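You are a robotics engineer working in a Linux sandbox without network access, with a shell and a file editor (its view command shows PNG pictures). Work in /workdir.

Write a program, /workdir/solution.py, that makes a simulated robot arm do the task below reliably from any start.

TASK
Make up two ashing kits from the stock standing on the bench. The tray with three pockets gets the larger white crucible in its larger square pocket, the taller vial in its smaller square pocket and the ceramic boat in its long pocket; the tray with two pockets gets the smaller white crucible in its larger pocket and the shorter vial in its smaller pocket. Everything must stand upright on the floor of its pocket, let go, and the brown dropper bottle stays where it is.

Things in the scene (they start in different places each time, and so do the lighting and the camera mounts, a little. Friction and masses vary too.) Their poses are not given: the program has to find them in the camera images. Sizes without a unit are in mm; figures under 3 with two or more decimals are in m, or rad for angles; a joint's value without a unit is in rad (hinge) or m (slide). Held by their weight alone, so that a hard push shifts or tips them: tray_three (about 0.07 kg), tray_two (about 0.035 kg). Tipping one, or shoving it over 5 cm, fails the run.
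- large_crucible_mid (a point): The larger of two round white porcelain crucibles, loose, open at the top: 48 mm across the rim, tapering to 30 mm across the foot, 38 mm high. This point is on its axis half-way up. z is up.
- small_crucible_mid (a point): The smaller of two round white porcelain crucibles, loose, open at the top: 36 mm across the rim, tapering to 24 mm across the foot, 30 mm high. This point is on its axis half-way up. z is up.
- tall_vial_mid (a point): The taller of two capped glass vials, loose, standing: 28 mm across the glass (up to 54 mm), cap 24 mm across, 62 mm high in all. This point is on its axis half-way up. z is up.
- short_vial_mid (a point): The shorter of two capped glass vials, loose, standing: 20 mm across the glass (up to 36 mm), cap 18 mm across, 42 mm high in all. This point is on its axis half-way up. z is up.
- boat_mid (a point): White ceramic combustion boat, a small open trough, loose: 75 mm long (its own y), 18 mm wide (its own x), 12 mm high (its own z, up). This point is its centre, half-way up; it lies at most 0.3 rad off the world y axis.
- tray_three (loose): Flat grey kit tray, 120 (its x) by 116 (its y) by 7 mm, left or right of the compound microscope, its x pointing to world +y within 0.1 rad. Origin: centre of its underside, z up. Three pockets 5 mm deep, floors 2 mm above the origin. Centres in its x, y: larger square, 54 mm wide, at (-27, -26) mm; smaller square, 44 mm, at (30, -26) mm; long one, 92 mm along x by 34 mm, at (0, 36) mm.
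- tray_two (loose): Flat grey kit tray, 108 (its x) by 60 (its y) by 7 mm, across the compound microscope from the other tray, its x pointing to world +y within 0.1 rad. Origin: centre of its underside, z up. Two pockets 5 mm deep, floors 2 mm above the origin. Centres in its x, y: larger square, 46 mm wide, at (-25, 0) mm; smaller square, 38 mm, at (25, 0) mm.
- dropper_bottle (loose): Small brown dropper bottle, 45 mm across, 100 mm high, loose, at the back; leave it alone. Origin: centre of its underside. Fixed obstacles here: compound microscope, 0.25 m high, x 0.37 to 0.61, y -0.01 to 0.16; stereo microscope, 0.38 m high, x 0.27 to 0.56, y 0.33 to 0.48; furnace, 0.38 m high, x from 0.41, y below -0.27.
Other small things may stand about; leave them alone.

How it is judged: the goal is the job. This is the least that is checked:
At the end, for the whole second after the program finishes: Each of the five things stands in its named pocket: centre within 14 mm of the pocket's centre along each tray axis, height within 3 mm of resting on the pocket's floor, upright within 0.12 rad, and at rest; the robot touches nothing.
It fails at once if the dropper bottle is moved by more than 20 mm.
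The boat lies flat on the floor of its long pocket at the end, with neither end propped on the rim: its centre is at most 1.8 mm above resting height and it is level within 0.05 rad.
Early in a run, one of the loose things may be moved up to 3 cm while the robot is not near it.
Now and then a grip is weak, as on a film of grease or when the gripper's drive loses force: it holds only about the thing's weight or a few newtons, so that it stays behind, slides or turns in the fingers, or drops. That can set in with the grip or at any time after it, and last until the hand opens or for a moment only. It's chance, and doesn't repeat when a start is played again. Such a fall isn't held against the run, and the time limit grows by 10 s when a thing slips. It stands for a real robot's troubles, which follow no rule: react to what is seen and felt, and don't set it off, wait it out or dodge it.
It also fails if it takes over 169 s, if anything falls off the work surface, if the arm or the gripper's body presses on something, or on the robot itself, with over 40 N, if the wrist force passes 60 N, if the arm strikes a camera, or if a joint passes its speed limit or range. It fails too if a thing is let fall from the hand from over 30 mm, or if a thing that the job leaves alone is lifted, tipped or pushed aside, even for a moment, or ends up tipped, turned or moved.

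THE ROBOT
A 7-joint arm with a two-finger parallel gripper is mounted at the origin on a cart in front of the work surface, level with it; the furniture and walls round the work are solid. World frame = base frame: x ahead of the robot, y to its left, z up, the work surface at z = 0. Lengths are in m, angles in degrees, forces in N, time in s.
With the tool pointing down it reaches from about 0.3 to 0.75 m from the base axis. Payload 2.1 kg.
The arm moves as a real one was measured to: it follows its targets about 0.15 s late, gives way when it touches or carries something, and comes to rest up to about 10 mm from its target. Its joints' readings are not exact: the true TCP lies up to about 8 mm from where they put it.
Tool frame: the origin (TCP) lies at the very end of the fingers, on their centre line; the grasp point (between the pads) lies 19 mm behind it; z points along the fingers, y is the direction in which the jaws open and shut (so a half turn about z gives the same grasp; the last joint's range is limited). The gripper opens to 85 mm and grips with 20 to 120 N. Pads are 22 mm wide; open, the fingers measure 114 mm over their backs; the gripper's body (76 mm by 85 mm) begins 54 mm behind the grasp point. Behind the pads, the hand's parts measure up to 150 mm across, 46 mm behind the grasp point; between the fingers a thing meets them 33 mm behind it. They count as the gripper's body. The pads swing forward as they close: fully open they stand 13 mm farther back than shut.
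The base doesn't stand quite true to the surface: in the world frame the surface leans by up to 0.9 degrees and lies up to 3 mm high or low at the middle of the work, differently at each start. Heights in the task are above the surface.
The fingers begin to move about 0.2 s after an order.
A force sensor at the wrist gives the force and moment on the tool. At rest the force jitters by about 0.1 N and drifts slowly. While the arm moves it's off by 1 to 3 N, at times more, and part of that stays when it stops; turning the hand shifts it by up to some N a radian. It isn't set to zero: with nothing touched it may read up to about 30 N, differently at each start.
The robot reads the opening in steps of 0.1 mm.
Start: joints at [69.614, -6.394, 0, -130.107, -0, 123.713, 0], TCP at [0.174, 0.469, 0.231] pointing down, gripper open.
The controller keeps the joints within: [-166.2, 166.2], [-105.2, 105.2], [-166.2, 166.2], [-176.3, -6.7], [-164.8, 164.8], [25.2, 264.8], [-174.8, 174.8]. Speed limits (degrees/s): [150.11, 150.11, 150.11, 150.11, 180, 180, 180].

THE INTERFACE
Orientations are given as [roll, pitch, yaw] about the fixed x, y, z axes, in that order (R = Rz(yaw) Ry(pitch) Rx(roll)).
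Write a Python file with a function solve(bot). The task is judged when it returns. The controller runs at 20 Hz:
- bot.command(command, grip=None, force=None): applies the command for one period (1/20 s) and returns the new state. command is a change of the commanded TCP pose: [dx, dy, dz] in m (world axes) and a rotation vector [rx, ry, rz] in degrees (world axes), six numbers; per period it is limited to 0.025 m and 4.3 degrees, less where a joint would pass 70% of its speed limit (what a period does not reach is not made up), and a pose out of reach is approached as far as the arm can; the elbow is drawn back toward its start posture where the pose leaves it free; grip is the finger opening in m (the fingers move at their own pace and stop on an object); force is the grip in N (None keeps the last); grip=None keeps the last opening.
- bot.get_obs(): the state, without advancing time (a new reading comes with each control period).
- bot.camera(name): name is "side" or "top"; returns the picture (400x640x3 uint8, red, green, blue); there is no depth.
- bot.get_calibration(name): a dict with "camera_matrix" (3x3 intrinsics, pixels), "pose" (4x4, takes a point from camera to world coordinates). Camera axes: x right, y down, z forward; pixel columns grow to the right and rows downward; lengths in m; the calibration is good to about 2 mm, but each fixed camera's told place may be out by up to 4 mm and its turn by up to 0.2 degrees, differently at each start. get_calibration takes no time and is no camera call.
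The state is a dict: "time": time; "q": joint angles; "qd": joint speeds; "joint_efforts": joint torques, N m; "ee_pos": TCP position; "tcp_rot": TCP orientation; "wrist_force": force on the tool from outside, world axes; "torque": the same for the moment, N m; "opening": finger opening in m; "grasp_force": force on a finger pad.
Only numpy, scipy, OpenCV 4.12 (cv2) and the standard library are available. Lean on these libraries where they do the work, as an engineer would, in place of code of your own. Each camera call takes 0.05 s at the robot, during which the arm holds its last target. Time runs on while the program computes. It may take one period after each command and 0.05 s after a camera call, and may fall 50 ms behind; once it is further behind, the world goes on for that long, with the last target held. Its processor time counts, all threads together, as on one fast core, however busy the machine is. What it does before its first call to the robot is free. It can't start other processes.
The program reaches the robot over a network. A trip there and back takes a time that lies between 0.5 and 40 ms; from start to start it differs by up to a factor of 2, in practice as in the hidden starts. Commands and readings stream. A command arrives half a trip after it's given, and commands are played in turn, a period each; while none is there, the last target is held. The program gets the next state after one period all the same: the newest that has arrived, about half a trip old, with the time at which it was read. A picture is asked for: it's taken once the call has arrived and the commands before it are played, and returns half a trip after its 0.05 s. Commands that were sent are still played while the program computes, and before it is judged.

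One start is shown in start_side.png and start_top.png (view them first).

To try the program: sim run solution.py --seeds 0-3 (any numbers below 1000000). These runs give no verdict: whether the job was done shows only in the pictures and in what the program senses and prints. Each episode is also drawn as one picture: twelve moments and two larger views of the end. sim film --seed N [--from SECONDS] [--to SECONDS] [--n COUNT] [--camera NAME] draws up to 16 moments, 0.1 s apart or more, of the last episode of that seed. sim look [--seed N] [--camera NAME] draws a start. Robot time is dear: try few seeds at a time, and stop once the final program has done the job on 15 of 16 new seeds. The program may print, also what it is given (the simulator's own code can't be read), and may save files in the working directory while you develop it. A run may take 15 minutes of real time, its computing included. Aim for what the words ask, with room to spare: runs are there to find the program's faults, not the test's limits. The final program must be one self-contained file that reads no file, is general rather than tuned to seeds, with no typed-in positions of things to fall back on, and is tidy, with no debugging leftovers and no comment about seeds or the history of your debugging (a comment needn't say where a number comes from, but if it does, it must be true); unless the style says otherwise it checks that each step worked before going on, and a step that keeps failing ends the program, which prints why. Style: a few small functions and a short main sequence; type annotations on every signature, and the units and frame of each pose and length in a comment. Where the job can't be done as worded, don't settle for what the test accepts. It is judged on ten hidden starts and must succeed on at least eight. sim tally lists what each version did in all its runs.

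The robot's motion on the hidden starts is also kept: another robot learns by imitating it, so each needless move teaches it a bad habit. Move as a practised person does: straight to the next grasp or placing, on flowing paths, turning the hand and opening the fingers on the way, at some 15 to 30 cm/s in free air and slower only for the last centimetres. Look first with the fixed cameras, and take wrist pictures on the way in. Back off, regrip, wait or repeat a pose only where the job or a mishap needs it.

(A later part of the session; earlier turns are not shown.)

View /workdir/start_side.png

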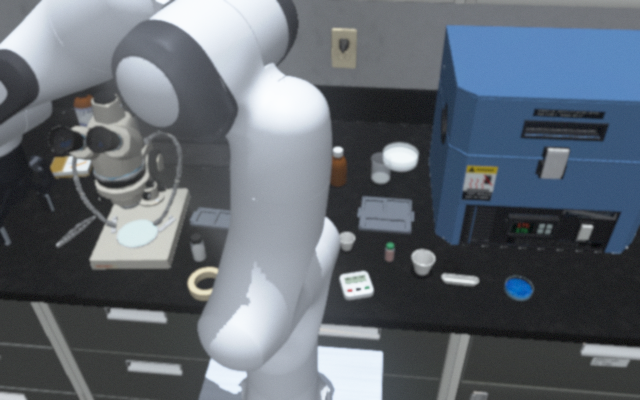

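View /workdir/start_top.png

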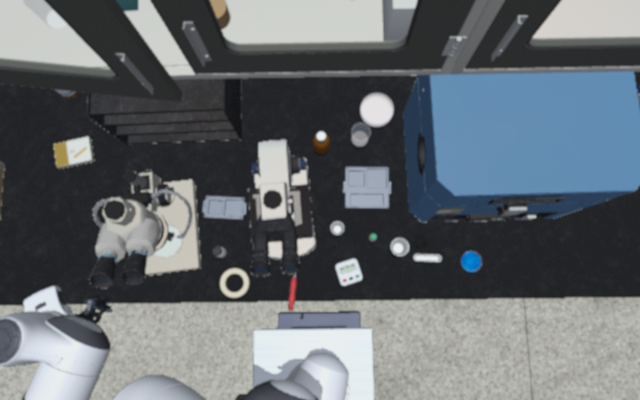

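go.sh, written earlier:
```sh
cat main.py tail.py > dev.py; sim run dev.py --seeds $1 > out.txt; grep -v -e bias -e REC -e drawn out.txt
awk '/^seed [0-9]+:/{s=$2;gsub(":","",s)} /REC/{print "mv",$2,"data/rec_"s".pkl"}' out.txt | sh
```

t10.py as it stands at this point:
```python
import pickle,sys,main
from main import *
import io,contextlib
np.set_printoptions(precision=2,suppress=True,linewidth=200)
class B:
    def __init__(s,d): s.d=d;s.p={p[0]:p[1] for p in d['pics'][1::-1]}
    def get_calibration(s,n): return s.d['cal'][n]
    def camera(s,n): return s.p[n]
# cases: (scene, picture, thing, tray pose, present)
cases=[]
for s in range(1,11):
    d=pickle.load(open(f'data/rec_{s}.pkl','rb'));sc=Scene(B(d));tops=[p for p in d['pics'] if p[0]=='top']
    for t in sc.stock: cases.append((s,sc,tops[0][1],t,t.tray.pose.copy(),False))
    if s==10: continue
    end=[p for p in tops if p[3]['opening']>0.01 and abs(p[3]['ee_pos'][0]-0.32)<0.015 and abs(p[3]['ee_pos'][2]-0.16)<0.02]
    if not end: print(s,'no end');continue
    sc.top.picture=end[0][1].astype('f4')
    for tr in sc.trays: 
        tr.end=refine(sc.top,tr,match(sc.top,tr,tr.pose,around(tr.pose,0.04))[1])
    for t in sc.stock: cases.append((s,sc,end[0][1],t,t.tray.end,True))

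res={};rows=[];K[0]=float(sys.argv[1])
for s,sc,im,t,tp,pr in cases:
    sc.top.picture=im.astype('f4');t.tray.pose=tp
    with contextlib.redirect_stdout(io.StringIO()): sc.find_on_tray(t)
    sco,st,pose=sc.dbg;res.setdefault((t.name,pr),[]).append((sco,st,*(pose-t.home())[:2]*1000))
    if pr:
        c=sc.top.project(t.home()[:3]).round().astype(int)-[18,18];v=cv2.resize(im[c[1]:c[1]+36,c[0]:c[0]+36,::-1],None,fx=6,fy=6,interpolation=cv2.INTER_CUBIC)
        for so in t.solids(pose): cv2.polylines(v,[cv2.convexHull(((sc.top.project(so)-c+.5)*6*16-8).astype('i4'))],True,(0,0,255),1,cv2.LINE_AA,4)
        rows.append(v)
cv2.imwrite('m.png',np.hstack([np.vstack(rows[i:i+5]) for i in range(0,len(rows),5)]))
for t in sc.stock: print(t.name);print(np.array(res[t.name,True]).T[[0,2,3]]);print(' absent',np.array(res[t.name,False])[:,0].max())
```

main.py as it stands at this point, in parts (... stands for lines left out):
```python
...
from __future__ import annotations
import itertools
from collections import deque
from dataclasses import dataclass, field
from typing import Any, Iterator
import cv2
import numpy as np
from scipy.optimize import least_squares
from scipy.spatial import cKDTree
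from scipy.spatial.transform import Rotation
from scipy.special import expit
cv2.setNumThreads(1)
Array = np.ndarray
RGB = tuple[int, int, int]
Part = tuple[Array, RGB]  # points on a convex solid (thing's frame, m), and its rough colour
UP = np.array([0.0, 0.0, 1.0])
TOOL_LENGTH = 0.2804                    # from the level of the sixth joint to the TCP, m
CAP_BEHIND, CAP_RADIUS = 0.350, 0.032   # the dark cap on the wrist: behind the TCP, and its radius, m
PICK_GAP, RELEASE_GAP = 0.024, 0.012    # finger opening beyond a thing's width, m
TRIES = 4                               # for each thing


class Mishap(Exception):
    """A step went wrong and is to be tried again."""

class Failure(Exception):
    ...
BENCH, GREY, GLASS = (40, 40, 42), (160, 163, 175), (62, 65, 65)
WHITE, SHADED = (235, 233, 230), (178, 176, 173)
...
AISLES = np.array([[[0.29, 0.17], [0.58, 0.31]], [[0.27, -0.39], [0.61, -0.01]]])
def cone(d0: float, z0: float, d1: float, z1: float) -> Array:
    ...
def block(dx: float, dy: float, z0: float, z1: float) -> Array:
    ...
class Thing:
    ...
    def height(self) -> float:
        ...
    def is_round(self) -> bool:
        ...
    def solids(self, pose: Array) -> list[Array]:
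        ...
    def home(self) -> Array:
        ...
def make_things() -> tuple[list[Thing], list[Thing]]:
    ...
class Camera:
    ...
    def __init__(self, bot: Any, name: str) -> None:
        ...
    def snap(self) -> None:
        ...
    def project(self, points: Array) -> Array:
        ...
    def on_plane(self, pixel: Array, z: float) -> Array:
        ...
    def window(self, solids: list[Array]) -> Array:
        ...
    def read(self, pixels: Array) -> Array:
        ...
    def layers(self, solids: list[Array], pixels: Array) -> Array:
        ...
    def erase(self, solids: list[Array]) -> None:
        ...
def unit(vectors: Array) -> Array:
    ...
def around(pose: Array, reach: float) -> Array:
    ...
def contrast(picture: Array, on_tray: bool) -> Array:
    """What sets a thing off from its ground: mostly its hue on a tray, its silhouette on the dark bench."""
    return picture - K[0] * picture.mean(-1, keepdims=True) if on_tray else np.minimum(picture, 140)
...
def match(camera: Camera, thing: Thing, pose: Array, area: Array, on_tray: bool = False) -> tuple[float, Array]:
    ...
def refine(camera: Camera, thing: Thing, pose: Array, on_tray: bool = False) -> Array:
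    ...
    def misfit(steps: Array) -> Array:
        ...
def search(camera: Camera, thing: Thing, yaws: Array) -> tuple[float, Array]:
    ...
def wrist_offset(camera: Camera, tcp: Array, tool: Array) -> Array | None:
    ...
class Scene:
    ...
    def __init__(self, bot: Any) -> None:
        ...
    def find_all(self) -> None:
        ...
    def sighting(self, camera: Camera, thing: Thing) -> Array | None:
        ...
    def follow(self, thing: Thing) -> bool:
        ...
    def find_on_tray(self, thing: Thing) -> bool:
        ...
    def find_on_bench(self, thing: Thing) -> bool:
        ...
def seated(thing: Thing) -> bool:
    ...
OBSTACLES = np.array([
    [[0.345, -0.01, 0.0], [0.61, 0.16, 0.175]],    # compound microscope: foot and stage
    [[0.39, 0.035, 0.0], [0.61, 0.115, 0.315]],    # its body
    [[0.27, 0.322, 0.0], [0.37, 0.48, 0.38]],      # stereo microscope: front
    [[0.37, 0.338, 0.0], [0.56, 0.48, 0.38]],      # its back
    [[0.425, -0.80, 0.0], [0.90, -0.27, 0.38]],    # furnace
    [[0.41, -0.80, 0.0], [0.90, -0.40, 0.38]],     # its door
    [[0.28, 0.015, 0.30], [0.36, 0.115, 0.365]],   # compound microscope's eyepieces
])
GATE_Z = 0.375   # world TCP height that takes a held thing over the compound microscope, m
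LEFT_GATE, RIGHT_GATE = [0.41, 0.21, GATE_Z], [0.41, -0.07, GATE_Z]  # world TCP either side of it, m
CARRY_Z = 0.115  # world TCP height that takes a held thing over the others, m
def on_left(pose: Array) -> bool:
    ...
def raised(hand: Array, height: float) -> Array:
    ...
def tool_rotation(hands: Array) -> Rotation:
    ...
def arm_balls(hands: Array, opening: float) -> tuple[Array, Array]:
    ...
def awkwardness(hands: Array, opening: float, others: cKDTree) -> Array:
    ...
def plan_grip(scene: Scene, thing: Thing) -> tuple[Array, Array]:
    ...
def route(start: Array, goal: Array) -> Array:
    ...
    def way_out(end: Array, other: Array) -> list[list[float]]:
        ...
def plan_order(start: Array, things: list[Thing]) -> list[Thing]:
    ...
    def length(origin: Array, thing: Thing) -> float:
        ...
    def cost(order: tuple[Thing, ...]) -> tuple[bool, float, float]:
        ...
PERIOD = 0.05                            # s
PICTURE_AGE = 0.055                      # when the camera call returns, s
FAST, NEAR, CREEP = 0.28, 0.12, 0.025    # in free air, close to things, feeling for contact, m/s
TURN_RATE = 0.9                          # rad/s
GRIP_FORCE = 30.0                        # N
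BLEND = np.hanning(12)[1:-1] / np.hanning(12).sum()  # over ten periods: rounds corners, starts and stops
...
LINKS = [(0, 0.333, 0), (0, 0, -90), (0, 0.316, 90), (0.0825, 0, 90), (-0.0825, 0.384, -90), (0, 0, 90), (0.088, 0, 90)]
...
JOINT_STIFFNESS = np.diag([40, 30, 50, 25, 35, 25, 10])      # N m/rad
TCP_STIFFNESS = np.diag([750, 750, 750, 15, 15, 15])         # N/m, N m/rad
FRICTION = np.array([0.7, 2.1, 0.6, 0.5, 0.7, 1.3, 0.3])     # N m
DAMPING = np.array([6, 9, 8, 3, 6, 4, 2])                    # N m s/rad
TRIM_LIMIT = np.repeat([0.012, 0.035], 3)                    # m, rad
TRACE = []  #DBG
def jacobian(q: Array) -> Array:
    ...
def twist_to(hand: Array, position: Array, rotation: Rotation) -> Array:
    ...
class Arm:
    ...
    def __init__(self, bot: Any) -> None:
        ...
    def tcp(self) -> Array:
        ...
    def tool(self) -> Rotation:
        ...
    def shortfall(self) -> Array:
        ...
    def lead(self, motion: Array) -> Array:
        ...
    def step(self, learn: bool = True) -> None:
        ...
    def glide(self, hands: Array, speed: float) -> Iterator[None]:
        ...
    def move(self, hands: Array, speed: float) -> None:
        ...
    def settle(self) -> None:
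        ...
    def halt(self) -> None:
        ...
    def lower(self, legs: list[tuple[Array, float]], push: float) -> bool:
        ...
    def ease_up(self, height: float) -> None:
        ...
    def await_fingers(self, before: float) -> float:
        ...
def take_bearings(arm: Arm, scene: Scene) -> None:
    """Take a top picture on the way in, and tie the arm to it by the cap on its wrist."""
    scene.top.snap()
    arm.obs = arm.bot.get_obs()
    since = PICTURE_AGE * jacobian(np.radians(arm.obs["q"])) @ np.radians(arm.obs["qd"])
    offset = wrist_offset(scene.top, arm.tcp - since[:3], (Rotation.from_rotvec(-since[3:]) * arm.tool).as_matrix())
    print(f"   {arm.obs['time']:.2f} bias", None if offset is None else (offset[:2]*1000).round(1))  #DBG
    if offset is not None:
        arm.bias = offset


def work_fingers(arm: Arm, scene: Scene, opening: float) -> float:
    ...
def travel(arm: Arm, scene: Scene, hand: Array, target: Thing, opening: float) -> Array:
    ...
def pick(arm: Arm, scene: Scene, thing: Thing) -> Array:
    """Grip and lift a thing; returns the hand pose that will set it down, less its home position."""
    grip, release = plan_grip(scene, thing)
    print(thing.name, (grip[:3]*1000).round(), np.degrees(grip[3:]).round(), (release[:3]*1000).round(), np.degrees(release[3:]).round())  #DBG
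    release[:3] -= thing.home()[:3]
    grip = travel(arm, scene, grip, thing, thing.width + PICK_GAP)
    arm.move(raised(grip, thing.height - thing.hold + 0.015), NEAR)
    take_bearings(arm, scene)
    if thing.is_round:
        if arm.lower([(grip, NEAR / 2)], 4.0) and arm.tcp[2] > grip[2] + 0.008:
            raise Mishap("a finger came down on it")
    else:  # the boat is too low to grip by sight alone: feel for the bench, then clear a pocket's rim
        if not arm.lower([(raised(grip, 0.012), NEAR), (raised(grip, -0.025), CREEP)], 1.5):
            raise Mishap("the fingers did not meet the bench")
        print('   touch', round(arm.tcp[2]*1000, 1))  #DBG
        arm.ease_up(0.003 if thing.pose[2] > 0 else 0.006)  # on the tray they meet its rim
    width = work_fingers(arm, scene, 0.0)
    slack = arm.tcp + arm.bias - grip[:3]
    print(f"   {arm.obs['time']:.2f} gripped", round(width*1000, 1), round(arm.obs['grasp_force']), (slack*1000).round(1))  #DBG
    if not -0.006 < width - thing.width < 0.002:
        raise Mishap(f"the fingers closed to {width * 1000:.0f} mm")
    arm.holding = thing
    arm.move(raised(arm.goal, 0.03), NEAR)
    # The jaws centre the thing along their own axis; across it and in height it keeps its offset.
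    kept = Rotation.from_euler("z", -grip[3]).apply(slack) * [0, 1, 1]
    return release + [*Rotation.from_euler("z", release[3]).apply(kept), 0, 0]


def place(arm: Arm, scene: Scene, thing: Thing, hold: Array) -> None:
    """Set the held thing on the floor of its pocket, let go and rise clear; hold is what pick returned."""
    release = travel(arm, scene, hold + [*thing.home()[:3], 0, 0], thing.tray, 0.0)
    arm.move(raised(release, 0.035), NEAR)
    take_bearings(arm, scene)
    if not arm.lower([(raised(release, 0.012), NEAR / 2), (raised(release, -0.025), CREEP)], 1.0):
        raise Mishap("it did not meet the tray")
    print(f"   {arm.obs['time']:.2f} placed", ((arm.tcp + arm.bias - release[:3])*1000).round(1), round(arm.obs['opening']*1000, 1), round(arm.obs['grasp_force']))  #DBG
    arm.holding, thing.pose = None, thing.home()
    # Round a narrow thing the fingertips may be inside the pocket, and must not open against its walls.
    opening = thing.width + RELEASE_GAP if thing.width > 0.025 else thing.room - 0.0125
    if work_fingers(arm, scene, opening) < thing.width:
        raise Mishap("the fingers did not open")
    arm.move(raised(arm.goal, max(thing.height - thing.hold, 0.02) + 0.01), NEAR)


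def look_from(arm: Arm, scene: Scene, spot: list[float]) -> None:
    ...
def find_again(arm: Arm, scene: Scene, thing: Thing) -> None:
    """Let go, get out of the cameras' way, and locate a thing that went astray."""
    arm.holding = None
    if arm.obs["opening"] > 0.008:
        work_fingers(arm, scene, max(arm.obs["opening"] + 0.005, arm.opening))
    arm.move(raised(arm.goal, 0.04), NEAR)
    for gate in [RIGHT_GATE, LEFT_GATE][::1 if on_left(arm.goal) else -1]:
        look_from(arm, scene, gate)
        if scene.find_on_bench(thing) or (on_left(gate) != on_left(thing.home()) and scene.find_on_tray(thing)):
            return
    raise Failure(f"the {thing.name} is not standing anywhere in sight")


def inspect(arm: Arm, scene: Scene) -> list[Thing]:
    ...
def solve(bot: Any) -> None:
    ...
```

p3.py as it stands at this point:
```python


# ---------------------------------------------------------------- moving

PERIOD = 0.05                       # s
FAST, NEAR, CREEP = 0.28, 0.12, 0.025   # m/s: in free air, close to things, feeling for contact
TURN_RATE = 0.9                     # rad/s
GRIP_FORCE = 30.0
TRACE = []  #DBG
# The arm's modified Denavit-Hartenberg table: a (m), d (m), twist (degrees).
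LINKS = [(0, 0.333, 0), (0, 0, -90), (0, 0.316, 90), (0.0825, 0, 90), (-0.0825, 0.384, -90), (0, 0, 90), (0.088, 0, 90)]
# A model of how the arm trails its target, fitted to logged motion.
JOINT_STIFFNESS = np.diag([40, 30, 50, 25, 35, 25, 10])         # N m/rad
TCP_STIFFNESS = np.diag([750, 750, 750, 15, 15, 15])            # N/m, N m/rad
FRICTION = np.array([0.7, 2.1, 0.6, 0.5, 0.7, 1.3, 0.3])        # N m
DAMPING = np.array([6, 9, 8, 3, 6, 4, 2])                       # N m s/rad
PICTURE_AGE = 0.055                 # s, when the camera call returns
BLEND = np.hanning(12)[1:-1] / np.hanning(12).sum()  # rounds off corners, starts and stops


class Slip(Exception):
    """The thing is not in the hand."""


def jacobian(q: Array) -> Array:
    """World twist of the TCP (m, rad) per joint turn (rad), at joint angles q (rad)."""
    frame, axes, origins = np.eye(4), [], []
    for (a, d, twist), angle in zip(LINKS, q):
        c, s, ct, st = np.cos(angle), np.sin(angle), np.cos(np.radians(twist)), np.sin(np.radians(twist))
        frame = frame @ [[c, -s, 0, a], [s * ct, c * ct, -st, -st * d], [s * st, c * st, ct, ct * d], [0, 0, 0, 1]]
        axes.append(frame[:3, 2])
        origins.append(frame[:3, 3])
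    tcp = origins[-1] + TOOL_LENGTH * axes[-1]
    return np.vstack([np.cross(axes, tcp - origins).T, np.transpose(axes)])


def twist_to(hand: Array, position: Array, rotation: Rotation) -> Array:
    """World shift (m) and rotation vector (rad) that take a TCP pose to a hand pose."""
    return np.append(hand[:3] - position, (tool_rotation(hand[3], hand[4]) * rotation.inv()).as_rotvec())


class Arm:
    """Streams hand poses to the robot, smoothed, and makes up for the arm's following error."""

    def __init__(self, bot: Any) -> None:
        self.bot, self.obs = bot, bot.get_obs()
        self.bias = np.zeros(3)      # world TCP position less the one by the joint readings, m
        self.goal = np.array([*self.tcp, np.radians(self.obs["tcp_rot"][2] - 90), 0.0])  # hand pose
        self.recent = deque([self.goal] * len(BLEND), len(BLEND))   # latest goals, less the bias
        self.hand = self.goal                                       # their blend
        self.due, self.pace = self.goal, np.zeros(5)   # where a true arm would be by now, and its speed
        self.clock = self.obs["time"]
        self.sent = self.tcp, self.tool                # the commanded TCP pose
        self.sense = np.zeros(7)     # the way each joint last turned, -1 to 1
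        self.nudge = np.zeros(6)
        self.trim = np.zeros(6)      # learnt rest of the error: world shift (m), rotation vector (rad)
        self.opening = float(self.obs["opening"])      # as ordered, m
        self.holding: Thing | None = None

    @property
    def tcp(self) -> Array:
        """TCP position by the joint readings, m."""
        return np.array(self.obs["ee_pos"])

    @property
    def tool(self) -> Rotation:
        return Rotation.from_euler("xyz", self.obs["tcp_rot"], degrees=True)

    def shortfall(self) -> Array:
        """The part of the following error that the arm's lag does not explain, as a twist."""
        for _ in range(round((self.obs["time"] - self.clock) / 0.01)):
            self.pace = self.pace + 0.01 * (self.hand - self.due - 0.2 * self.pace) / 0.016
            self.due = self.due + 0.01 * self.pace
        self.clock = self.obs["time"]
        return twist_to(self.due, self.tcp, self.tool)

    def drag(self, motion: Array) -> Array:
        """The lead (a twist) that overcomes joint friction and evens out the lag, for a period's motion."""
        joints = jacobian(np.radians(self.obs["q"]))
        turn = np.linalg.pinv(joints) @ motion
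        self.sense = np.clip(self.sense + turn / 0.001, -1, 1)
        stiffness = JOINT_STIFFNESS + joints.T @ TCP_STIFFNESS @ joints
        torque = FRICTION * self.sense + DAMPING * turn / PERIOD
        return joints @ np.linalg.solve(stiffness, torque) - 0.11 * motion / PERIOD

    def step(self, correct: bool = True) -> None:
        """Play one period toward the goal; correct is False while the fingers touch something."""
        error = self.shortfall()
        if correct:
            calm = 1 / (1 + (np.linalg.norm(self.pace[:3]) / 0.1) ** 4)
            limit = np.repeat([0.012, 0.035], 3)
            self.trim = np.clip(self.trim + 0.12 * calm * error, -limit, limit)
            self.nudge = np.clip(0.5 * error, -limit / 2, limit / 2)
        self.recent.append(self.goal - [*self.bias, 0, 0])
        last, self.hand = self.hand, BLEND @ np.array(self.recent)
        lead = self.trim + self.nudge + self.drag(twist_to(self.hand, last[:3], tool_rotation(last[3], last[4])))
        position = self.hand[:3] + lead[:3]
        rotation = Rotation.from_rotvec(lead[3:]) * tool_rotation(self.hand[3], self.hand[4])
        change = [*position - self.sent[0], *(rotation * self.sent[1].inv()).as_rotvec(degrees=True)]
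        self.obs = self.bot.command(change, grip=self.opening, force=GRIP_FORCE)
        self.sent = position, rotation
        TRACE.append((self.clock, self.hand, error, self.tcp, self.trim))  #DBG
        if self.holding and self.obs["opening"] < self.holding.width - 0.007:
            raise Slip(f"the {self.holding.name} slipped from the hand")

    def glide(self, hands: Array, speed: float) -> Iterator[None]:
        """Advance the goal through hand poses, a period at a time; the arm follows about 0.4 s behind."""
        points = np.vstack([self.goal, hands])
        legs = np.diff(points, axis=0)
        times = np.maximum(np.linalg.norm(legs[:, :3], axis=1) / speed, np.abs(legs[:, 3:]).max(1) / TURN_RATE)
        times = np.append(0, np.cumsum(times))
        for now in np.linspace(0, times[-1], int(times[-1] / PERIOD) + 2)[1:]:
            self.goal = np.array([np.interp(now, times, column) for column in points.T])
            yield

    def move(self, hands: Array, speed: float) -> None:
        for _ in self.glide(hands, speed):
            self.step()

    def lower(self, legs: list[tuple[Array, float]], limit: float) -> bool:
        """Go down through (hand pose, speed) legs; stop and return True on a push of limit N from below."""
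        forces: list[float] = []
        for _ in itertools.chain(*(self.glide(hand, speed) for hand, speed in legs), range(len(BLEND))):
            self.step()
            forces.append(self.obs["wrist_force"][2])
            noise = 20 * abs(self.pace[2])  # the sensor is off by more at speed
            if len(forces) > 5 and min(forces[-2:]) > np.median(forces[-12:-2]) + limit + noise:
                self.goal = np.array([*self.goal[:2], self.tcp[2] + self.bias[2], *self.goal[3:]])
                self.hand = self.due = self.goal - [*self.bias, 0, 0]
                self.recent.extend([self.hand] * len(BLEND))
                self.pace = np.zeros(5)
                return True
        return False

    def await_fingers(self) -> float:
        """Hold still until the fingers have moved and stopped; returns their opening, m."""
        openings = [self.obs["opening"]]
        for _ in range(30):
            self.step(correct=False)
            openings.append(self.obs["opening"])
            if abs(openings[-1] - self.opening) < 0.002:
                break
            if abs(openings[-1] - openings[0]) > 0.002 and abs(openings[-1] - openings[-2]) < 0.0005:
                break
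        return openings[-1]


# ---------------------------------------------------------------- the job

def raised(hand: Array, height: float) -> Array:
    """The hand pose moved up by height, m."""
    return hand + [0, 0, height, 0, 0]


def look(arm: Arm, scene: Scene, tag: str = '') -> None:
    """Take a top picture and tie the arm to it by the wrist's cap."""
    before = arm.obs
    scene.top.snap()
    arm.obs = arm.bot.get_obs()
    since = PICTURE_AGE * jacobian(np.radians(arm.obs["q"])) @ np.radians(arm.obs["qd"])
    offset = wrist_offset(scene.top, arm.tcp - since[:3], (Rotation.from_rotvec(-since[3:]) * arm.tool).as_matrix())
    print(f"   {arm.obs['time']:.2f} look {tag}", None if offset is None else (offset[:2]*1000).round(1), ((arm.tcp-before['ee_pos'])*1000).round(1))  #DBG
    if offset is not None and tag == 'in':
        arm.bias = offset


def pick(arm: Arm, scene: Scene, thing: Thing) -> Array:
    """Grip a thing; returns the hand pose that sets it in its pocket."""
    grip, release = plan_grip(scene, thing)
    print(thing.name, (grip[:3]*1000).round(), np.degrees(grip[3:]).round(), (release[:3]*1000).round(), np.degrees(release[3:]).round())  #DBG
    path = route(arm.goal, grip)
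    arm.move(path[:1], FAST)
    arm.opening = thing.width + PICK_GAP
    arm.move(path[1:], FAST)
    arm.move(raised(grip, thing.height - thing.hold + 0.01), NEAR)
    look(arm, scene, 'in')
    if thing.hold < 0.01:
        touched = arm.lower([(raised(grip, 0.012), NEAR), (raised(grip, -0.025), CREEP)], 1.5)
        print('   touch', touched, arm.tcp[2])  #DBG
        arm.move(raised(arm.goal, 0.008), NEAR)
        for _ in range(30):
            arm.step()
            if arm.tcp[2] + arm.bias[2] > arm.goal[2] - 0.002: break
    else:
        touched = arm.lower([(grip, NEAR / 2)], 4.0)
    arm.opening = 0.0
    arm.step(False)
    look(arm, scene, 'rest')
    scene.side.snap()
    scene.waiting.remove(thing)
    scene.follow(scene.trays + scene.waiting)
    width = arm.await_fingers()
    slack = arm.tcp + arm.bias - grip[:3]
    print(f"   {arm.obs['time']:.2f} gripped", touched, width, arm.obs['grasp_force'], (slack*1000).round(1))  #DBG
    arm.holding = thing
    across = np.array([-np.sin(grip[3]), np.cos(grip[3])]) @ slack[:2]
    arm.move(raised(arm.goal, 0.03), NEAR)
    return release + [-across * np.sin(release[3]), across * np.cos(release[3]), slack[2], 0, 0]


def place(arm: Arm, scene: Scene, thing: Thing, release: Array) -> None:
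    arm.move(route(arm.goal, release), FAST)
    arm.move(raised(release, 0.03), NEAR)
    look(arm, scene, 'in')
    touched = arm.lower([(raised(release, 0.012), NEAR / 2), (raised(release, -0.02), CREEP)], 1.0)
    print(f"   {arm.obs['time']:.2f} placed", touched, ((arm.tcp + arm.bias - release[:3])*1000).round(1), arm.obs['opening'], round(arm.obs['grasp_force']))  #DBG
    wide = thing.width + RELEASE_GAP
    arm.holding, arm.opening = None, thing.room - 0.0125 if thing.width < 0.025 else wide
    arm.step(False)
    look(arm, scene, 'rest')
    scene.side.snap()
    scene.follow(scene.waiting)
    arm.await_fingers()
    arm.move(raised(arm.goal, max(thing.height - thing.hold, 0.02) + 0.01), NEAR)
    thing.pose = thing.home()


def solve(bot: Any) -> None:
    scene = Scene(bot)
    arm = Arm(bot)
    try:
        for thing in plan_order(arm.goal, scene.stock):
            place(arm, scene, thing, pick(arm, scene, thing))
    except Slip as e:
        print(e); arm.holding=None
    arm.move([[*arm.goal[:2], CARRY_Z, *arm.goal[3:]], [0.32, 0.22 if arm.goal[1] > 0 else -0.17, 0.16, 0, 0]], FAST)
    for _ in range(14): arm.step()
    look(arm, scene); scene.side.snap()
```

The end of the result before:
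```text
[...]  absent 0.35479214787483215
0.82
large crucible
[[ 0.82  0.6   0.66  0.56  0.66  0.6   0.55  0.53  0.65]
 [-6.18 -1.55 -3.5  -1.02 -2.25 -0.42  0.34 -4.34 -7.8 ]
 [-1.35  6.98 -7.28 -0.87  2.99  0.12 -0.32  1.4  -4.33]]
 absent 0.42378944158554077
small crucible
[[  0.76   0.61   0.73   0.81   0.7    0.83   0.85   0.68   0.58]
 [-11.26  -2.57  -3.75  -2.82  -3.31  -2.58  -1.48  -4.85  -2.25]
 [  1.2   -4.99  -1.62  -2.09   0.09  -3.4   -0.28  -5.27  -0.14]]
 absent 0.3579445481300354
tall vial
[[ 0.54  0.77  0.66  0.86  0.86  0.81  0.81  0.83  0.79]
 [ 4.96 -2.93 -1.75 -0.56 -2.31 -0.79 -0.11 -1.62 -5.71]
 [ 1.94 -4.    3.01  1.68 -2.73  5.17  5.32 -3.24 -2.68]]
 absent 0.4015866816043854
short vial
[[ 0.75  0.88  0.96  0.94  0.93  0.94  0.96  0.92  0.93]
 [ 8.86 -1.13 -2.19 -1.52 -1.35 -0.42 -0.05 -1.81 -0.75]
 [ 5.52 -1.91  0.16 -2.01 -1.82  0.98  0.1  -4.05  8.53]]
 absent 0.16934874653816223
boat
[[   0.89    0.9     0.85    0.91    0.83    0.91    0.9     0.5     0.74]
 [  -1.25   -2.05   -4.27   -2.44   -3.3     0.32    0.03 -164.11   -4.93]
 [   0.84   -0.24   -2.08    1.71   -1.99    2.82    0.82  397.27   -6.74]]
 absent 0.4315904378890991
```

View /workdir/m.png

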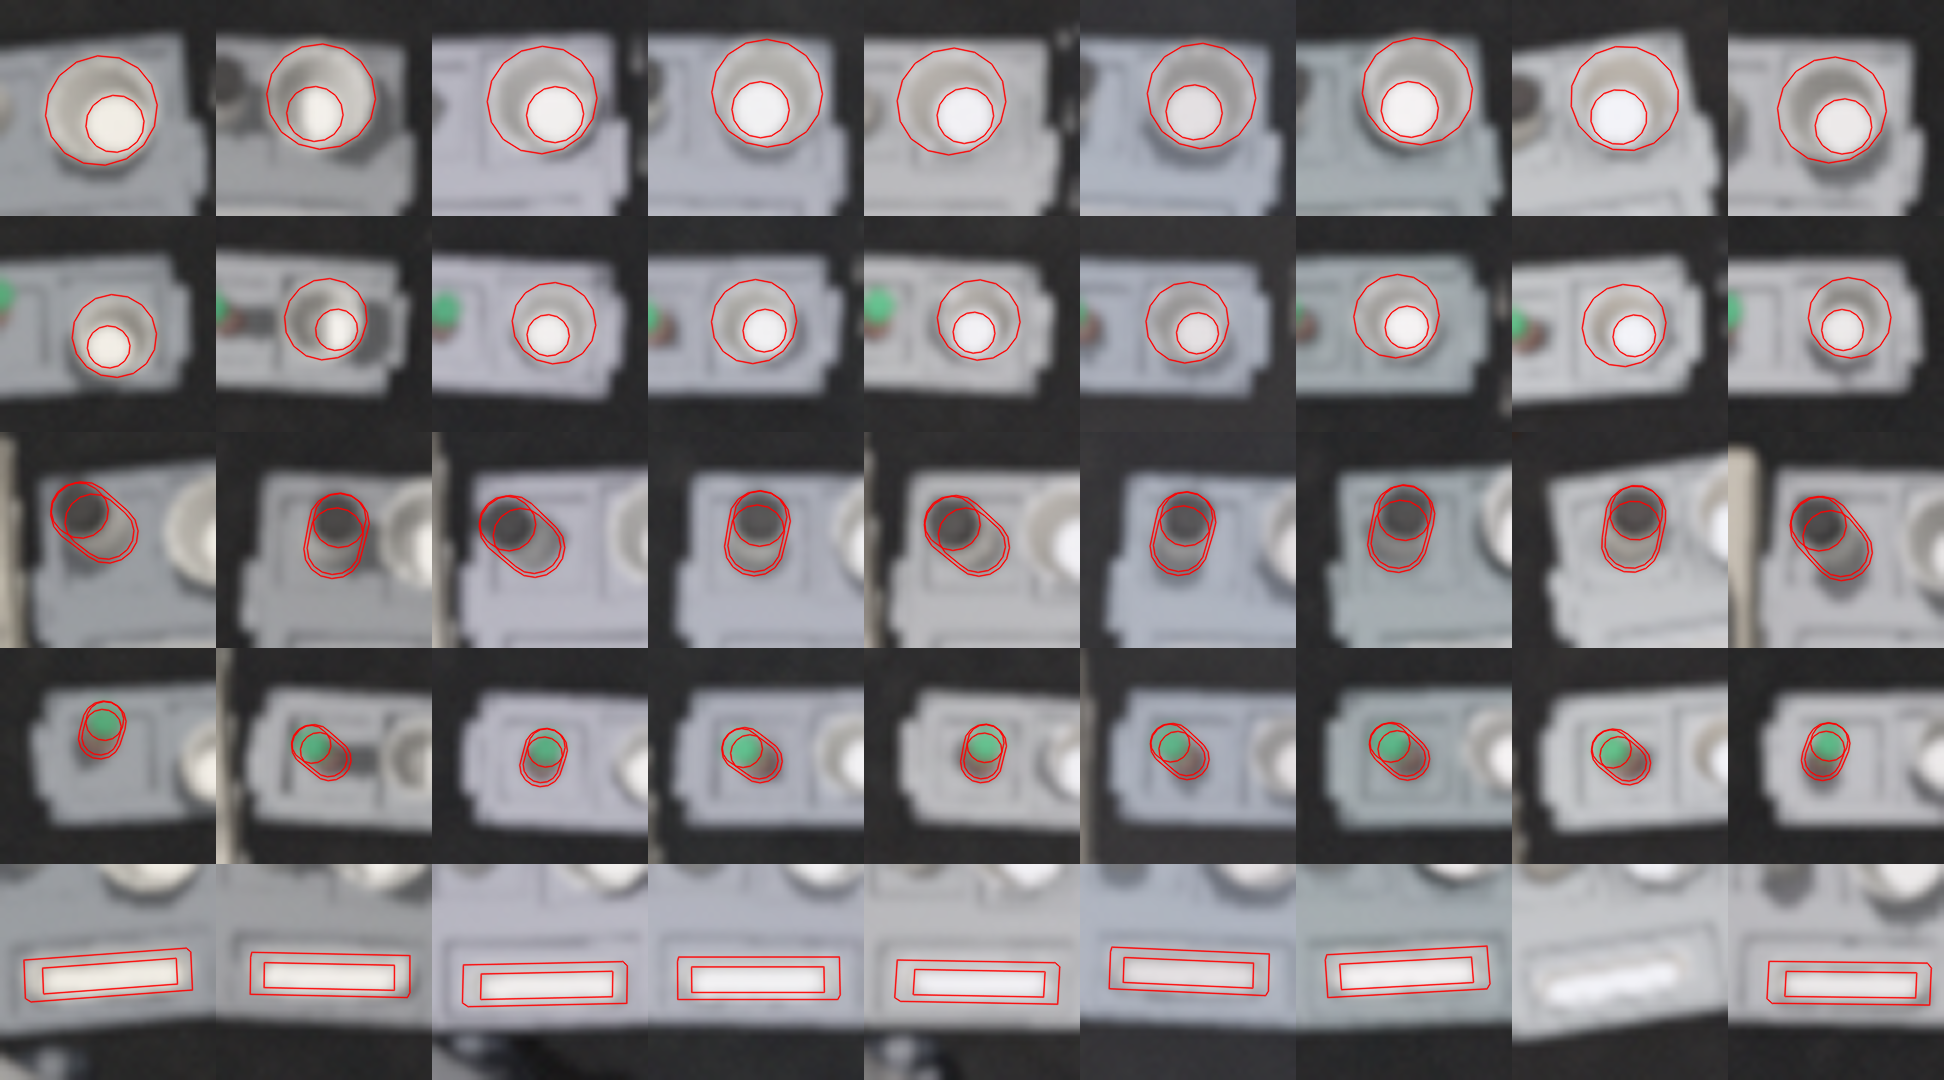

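```bash
cd /workdir && sed -i 's/K\[0\] \* picture/0.9 * picture/; s/^K=\[0.8\]$//; s/score > 0\.5/score > 0.4/' main.py && sed -i 's/;K\[0\]=float(sys.argv\[1\])//' t10.py && cat > t11.py <<'E'
import pickle,sys,main
from main import *
np.set_printoptions(precision=2,suppress=True,linewidth=200)
class B:
    def __init__(s,d): s.d=d;s.p={p[0]:p[1] for p in d['pics'][1::-1]}
    def get_calibration(s,n): return s.d['cal'][n]
    def camera(s,n): return s.p[n]
for cb in (0.35,0.36):
  main.CAP_BEHIND=cb;allr=[]
  for s in range(2,11):
    d=pickle.load(open(f'data/rec_{s}.pkl','rb'));top=Camera(B(d),'top');r=[]
    for n,im,a,b in d['pics']:
        if n=='top' and b['ee_pos'][2]<0.05 and np.abs(b['qd']).max()<6:
            top.picture=im.astype('f4');o=wrist_offset(top,np.array(b['ee_pos']),Rotation.from_euler('xyz',b['tcp_rot'],degrees=True).as_matrix())
            if o is not None: r.append([*b['ee_pos'][:2],*o[:2]*1000,-b['tcp_rot'][1]])
    r=np.array(r);L=r[:,1]>0.1
    print(s,len(r),'left',r[L,2:4].mean(0),'right',r[~L,2:4].mean(0));allr.append(r)
  r=np.vstack(allr);A=np.c_[np.ones(len(r)),r[:,0]-0.228,r[:,1]+0.03,np.radians(r[:,4])]
  print(cb,np.linalg.lstsq(A,r[:,2:4],rcond=None)[0].T)
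E
python t11.py
```

```text
2 10 left [ 3.12 -2.07] right [ 0.32 -1.57]
3 9 left [-0.09 -5.26] right [-1.34 -3.6 ]
4 9 left [-4.   -3.51] right [-7.18 -0.28]
5 9 left [-0.88 -3.78] right [-3.74 -1.37]
6 9 left [ 0.32 -3.27] right [-1.27 -2.72]
7 10 left [-0.05 -2.3 ] right [-1.52 -1.19]
8 10 left [-0.59 -3.97] right [-2.85 -2.69]
9 15 left [ 4.97 -2.18] right [ 2.69 -0.08]
10 2 left [ 0.65 -3.  ] right [-2.6 -0.6]
0.35 [[-1.72  2.98  6.58  1.57]
 [-2.08  0.84 -2.62 -2.54]]
2 10 left [ 1.   -2.38] right [-1.49  1.29]
3 9 left [-2.77 -6.37] right [-3.22 -1.52]
4 9 left [-5.82 -4.56] right [-9.18  1.8 ]
5 9 left [-3.13 -5.14] right [-5.9   0.34]
6 9 left [-2.09 -4.33] right [-2.79 -0.07]
7 10 left [-2.17 -3.63] right [-3.32  0.5 ]
8 10 left [-2.87 -4.95] right [-4.97 -0.19]
9 15 left [ 1.92 -1.4 ] right [0.5  1.38]
10 2 left [-0.35 -4.98] right [-4.79  0.83]
0.36 [[ -1.44  -7.2    5.37   1.41]
 [ -2.14   1.05 -11.6    9.51]]
```

```bash
cd /workdir && python - <<'E'
s=open('main.py').read()
def rep(a,b):
    global s
    assert s.count(a)==1,a
    s=s.replace(a,b)
rep('''PICK_GAP, RELEASE_GAP =''','''DROOP = 0.006                           # the TCP falls short of where that cap puts it, m per m of reach
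PICK_GAP, RELEASE_GAP =''')
rep("        arm.bias = offset\n","        arm.bias = offset - DROOP * arm.tcp * [1, 1, 0]\n")
rep("arm.ease_up(0.003 if thing.pose[2] > 0 else 0.006)  # on the tray they meet its rim","arm.ease_up(0.005 if thing.pose[2] > 0 else 0.010)  # on the tray they have met the rim itself")
a=s.index("    # Round a narrow thing the fingertips");b=s.index("    arm.move(raised(arm.goal, max(thing.height")
s=s[:a]+'''    let_go(arm, scene, thing)
'''+s[b:]
rep('''def place(arm''','''def let_go(arm: Arm, scene: Scene, thing: Thing) -> None:
    """Open the fingers until they are free of both the thing and the tray."""
    arm.holding = None
    if work_fingers(arm, scene, thing.width + RELEASE_GAP) < thing.width + RELEASE_GAP - 0.002:
        print('   wedged', arm.obs['opening'], arm.obs['grasp_force'])  #DBG
        work_fingers(arm, scene, thing.width + 0.0018)  # the tips press on the pocket's walls and would lift the tray
        arm.settle()
        print('   now', arm.obs['opening'], arm.obs['grasp_force'])  #DBG
        if arm.obs["grasp_force"] > 3:
            raise Failure(f"the fingers are stuck at the {thing.name}")


def place(arm''')
rep("    arm.holding, thing.pose = None, thing.home()\n","    thing.pose = thing.home()\n")
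rep('''    if arm.obs["opening"] > 0.008:
        work_fingers(arm, scene, max(arm.obs["opening"] + 0.005, arm.opening))
''','''    if arm.obs["grasp_force"] > 1 and not arm.opening:
        work_fingers(arm, scene, arm.obs["opening"] + 0.006)
''')
open('main.py','w').write(s)
E
sed -i 's/-e bias/-e bias -e peaks -e printed:/' go.sh; sh go.sh 9-12
```

```text
seed 9: ran (55.38 s, 0.27 s of it while the program computed)
    short vial [368. 255.  17.] [-27.   4.] [ 546. -133.   19.] [0. 4.]
       moved tall vial top [-13.3  19.9  -0.    0. ]
       4.12 gripped 18.5 31 [ 0.3  0.  -1.3]
       9.80 placed [1.8 1.6 1. ] 18.5 31
    small crucible [435. -67.  15.] [ 9. -4.] [ 550. -185.   17.] [ 0. -4.]
       13.35 gripped 32.9 30 [ 0.7 -0.3 -0.9]
       16.57 placed [ 1.  -0.1  0.6] 32.9 30
    boat [ 409. -166.    6.] [14. 10.] [470. 259.   8.] [ 3. 10.]
       touch 3.6
       20.82 gripped 16.4 30 [4.  0.1 4.1]
       26.60 placed [ 0.8 -0.  -1.9] 16.4 30
    large crucible [ 376. -231.   20.] [ 9. -2.] [533. 233.  22.] [-9. -2.]
       32.90 gripped 45.0 31 [ 0.6 -0.2 -0.2]
       38.83 placed [ 2.3 -1.3 -2.9] 45.0 31
    tall vial [ 328. -288.   26.] [-9. 22.] [530. 296.  28.] [ 9. 22.]
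       45.38 gripped 26.7 32 [ 2.   0.6 -3.2]
       51.50 placed [ 1.2  0.3 -3.8] 26.7 33
       on tray large crucible 0.57 [-1.9 -0.4  0.   0. ]
       on tray small crucible 0.51 [ 0.9 -0.2  0.   0. ]
       on tray tall vial 0.66 [-0.7  0.7  0.   0. ]
       on tray short vial 0.96 [ 2.2  5.6 -0.   0. ]
       on tray boat 0.87 [-0.  -2.1 -0.   2.6]
    Both kits are made up.
seed 10: ran (58.73 s, 0.55 s of it while the program computed)
    boat [354. 251.   6.] [-6.  2.] [ 509. -157.    8.] [-4.  2.]
       touch 6.2
       moved short vial top [-13.7   9.9   0.    0. ]
       4.67 gripped 16.4 30 [1.8 2.9 6.9]
    boat: it slipped from the hand
       on bench boat 0.96 [ 350.  250.    0. -150.]
    boat [351. 250.   6.] [-5.  2.] [ 509. -157.    8.] [-4.  2.]
       touch 6.4
       13.04 gripped 16.4 29 [-0.2 -1.5  7.3]
       18.88 placed [ 1.1  1.1 -3.1] 16.4 29
    tall vial [ 369. -234.   26.] [ 9. -2.] [ 573. -133.   28.] [ 0. -2.]
       22.88 gripped 26.9 31 [-0.2 -0.  -1. ]
       26.39 placed [ 0.8 -0.6 -0.4] 26.9 32
    small crucible [432. -77.  15.] [ 0. -4.] [496. 219.  17.] [ 0. -4.]
       30.06 gripped 33.0 30 [ 0.2  0.  -0.4]
       35.28 placed [-0.7 -0.2  8.3] 32.5 30
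    large crucible [ 343. -309.   20.] [18. -4.] [ 569. -190.   22.] [ 0. -4.]
       41.76 gripped 45.1 31 [ 0.7 -0.2 -0.3]
       45.62 placed [ 1.2 -0.6 -0.4] 45.1 31
    short vial [ 391. -155.   17.] [-18.  16.] [493. 274.  19.] [ 9. 16.]
       49.33 gripped 18.6 32 [ 0.3 -0.7 -1.6]
       54.96 placed [0.9 0.6 2.5] 18.6 32
       on tray large crucible 0.62 [1.5 0.3 0.  0. ]
       on tray small crucible 0.69 [ 5.7 -0.8  0.   0. ]
       on tray tall vial 0.72 [1.7 0.9 0.  0. ]
       on tray short vial 0.95 [ 2.4  0.8 -0.   0. ]
       on tray boat 0.94 [ 2.2 -0.4 -0.  24.6]
    Both kits are made up.
seed 11: ran (59.3 s, 0.36 s of it while the program computed)
    boat [350. 244.   6.] [13.  4.] [ 486. -154.    8.] [-5.  4.]
       touch -3.0
       moved large crucible top [  5.6 -21.    0.    0. ]
       4.92 gripped 16.4 30 [ 2.6  2.  -2.9]
    boat: it slipped from the hand
       on bench boat 0.95 [349. 243.   0. 300.]
    boat [347. 244.   6.] [13.  4.] [ 486. -154.    8.] [-5.  4.]
       touch -3.0
       13.91 gripped 16.4 29 [ 1.5 -0.8 -1.4]
       19.59 placed [0.9 0.3 3.4] 16.4 30
    large crucible [ 399. -182.   20.] [0. 0.] [ 545. -187.   22.] [0. 0.]
       23.06 gripped 44.8 31 [ 1.2 -0.6 -0.8]
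       26.02 placed [ 1.1 -0.5  2. ] 44.8 31
    short vial [ 359. -241.   17.] [-36.  22.] [474. 287.  19.] [18. 22.]
       30.14 gripped 18.5 31 [ 0.9 -0.3 -1.3]
       36.02 placed [ 1.3 -0.3 -1.1] 18.5 31
    tall vial [ 332. -315.   26.] [9. 4.] [ 550. -130.   28.] [0. 4.]
       42.65 gripped 26.7 30 [ 0.5  0.6 -1.9]
       46.42 placed [ 0.8 -0.4  1.1] 26.7 31
    small crucible [413. -72.  15.] [ 9. 12.] [473. 235.  17.] [-9. 12.]
       50.03 gripped 33.0 30 [ 0.2 -0.2 -0.4]
       55.66 placed [ 1.  -0.6 -0.2] 33.0 30
       on tray large crucible 0.55 [-0.  -0.2  0.   0. ]
       on tray small crucible 0.78 [-2.4 -5.3  0.   0. ]
       on tray tall vial 0.63 [ 1.6 -1.5  0.   0. ]
       on tray short vial 0.95 [-0.9 -0.7 -0.   0. ]
       on tray boat 0.85 [ 0.9  1.2 -0.  23.7]
    Both kits are made up.
seed 12: ran (54.65 s, 0.34 s of it while the program computed)
    short vial [363. 255.  17.] [-18.   4.] [ 533. -123.   19.] [0. 4.]
       moved boat top [20.2  8.9  0.   4.9]
       4.17 gripped 18.5 30 [ 0.2  0.2 -1. ]
       9.60 placed [0.8 0.9 5.2] 18.5 30
    small crucible [ 407. -166.   15.] [-9.  2.] [ 529. -173.   17.] [0. 2.]
       13.17 gripped 33.0 30 [ 0.7 -0.1 -0.9]
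       16.13 placed [ 0.9 -0.3  2.2] 33.0 30
    large crucible [432. -66.  20.] [ 0. -4.] [513. 217.  22.] [ 0. -4.]
       19.70 gripped 45.0 31 [ 0.4  0.2 -0.2]
       25.23 placed [ 1.1 -1.3 -0.2] 45.0 31
    boat [ 381. -230.    6.] [-3.  0.] [453. 249.   8.] [-4.  0.]
       touch 3.4
       32.17 gripped 16.4 30 [3.3 0.  4. ]
       38.10 placed [ 1.1 -0.1 -2. ] 16.4 29
    tall vial [ 341. -316.   26.] [-18.  18.] [516. 279.  28.] [ 9. 18.]
       moved three-pocket tray top [ 2.9 -0.3  0.  -0.8]
       44.68 gripped 27.0 31 [ 2.1  0.5 -3.2]
       50.77 placed [ 0.9  0.9 -1.4] 27.0 31
       on tray large crucible 0.72 [-1.1 -2.   0.   0. ]
       on tray small crucible 0.63 [3.4 1.6 0.  0. ]
       on tray tall vial 0.7 [0.9 1.1 0.  0. ]
       on tray short vial 0.94 [ 3.8  6.8 -0.   0. ]
       on tray boat 0.88 [ 0.1  1.4 -0.  -0.7]
    Both kits are made up.
4 run
```

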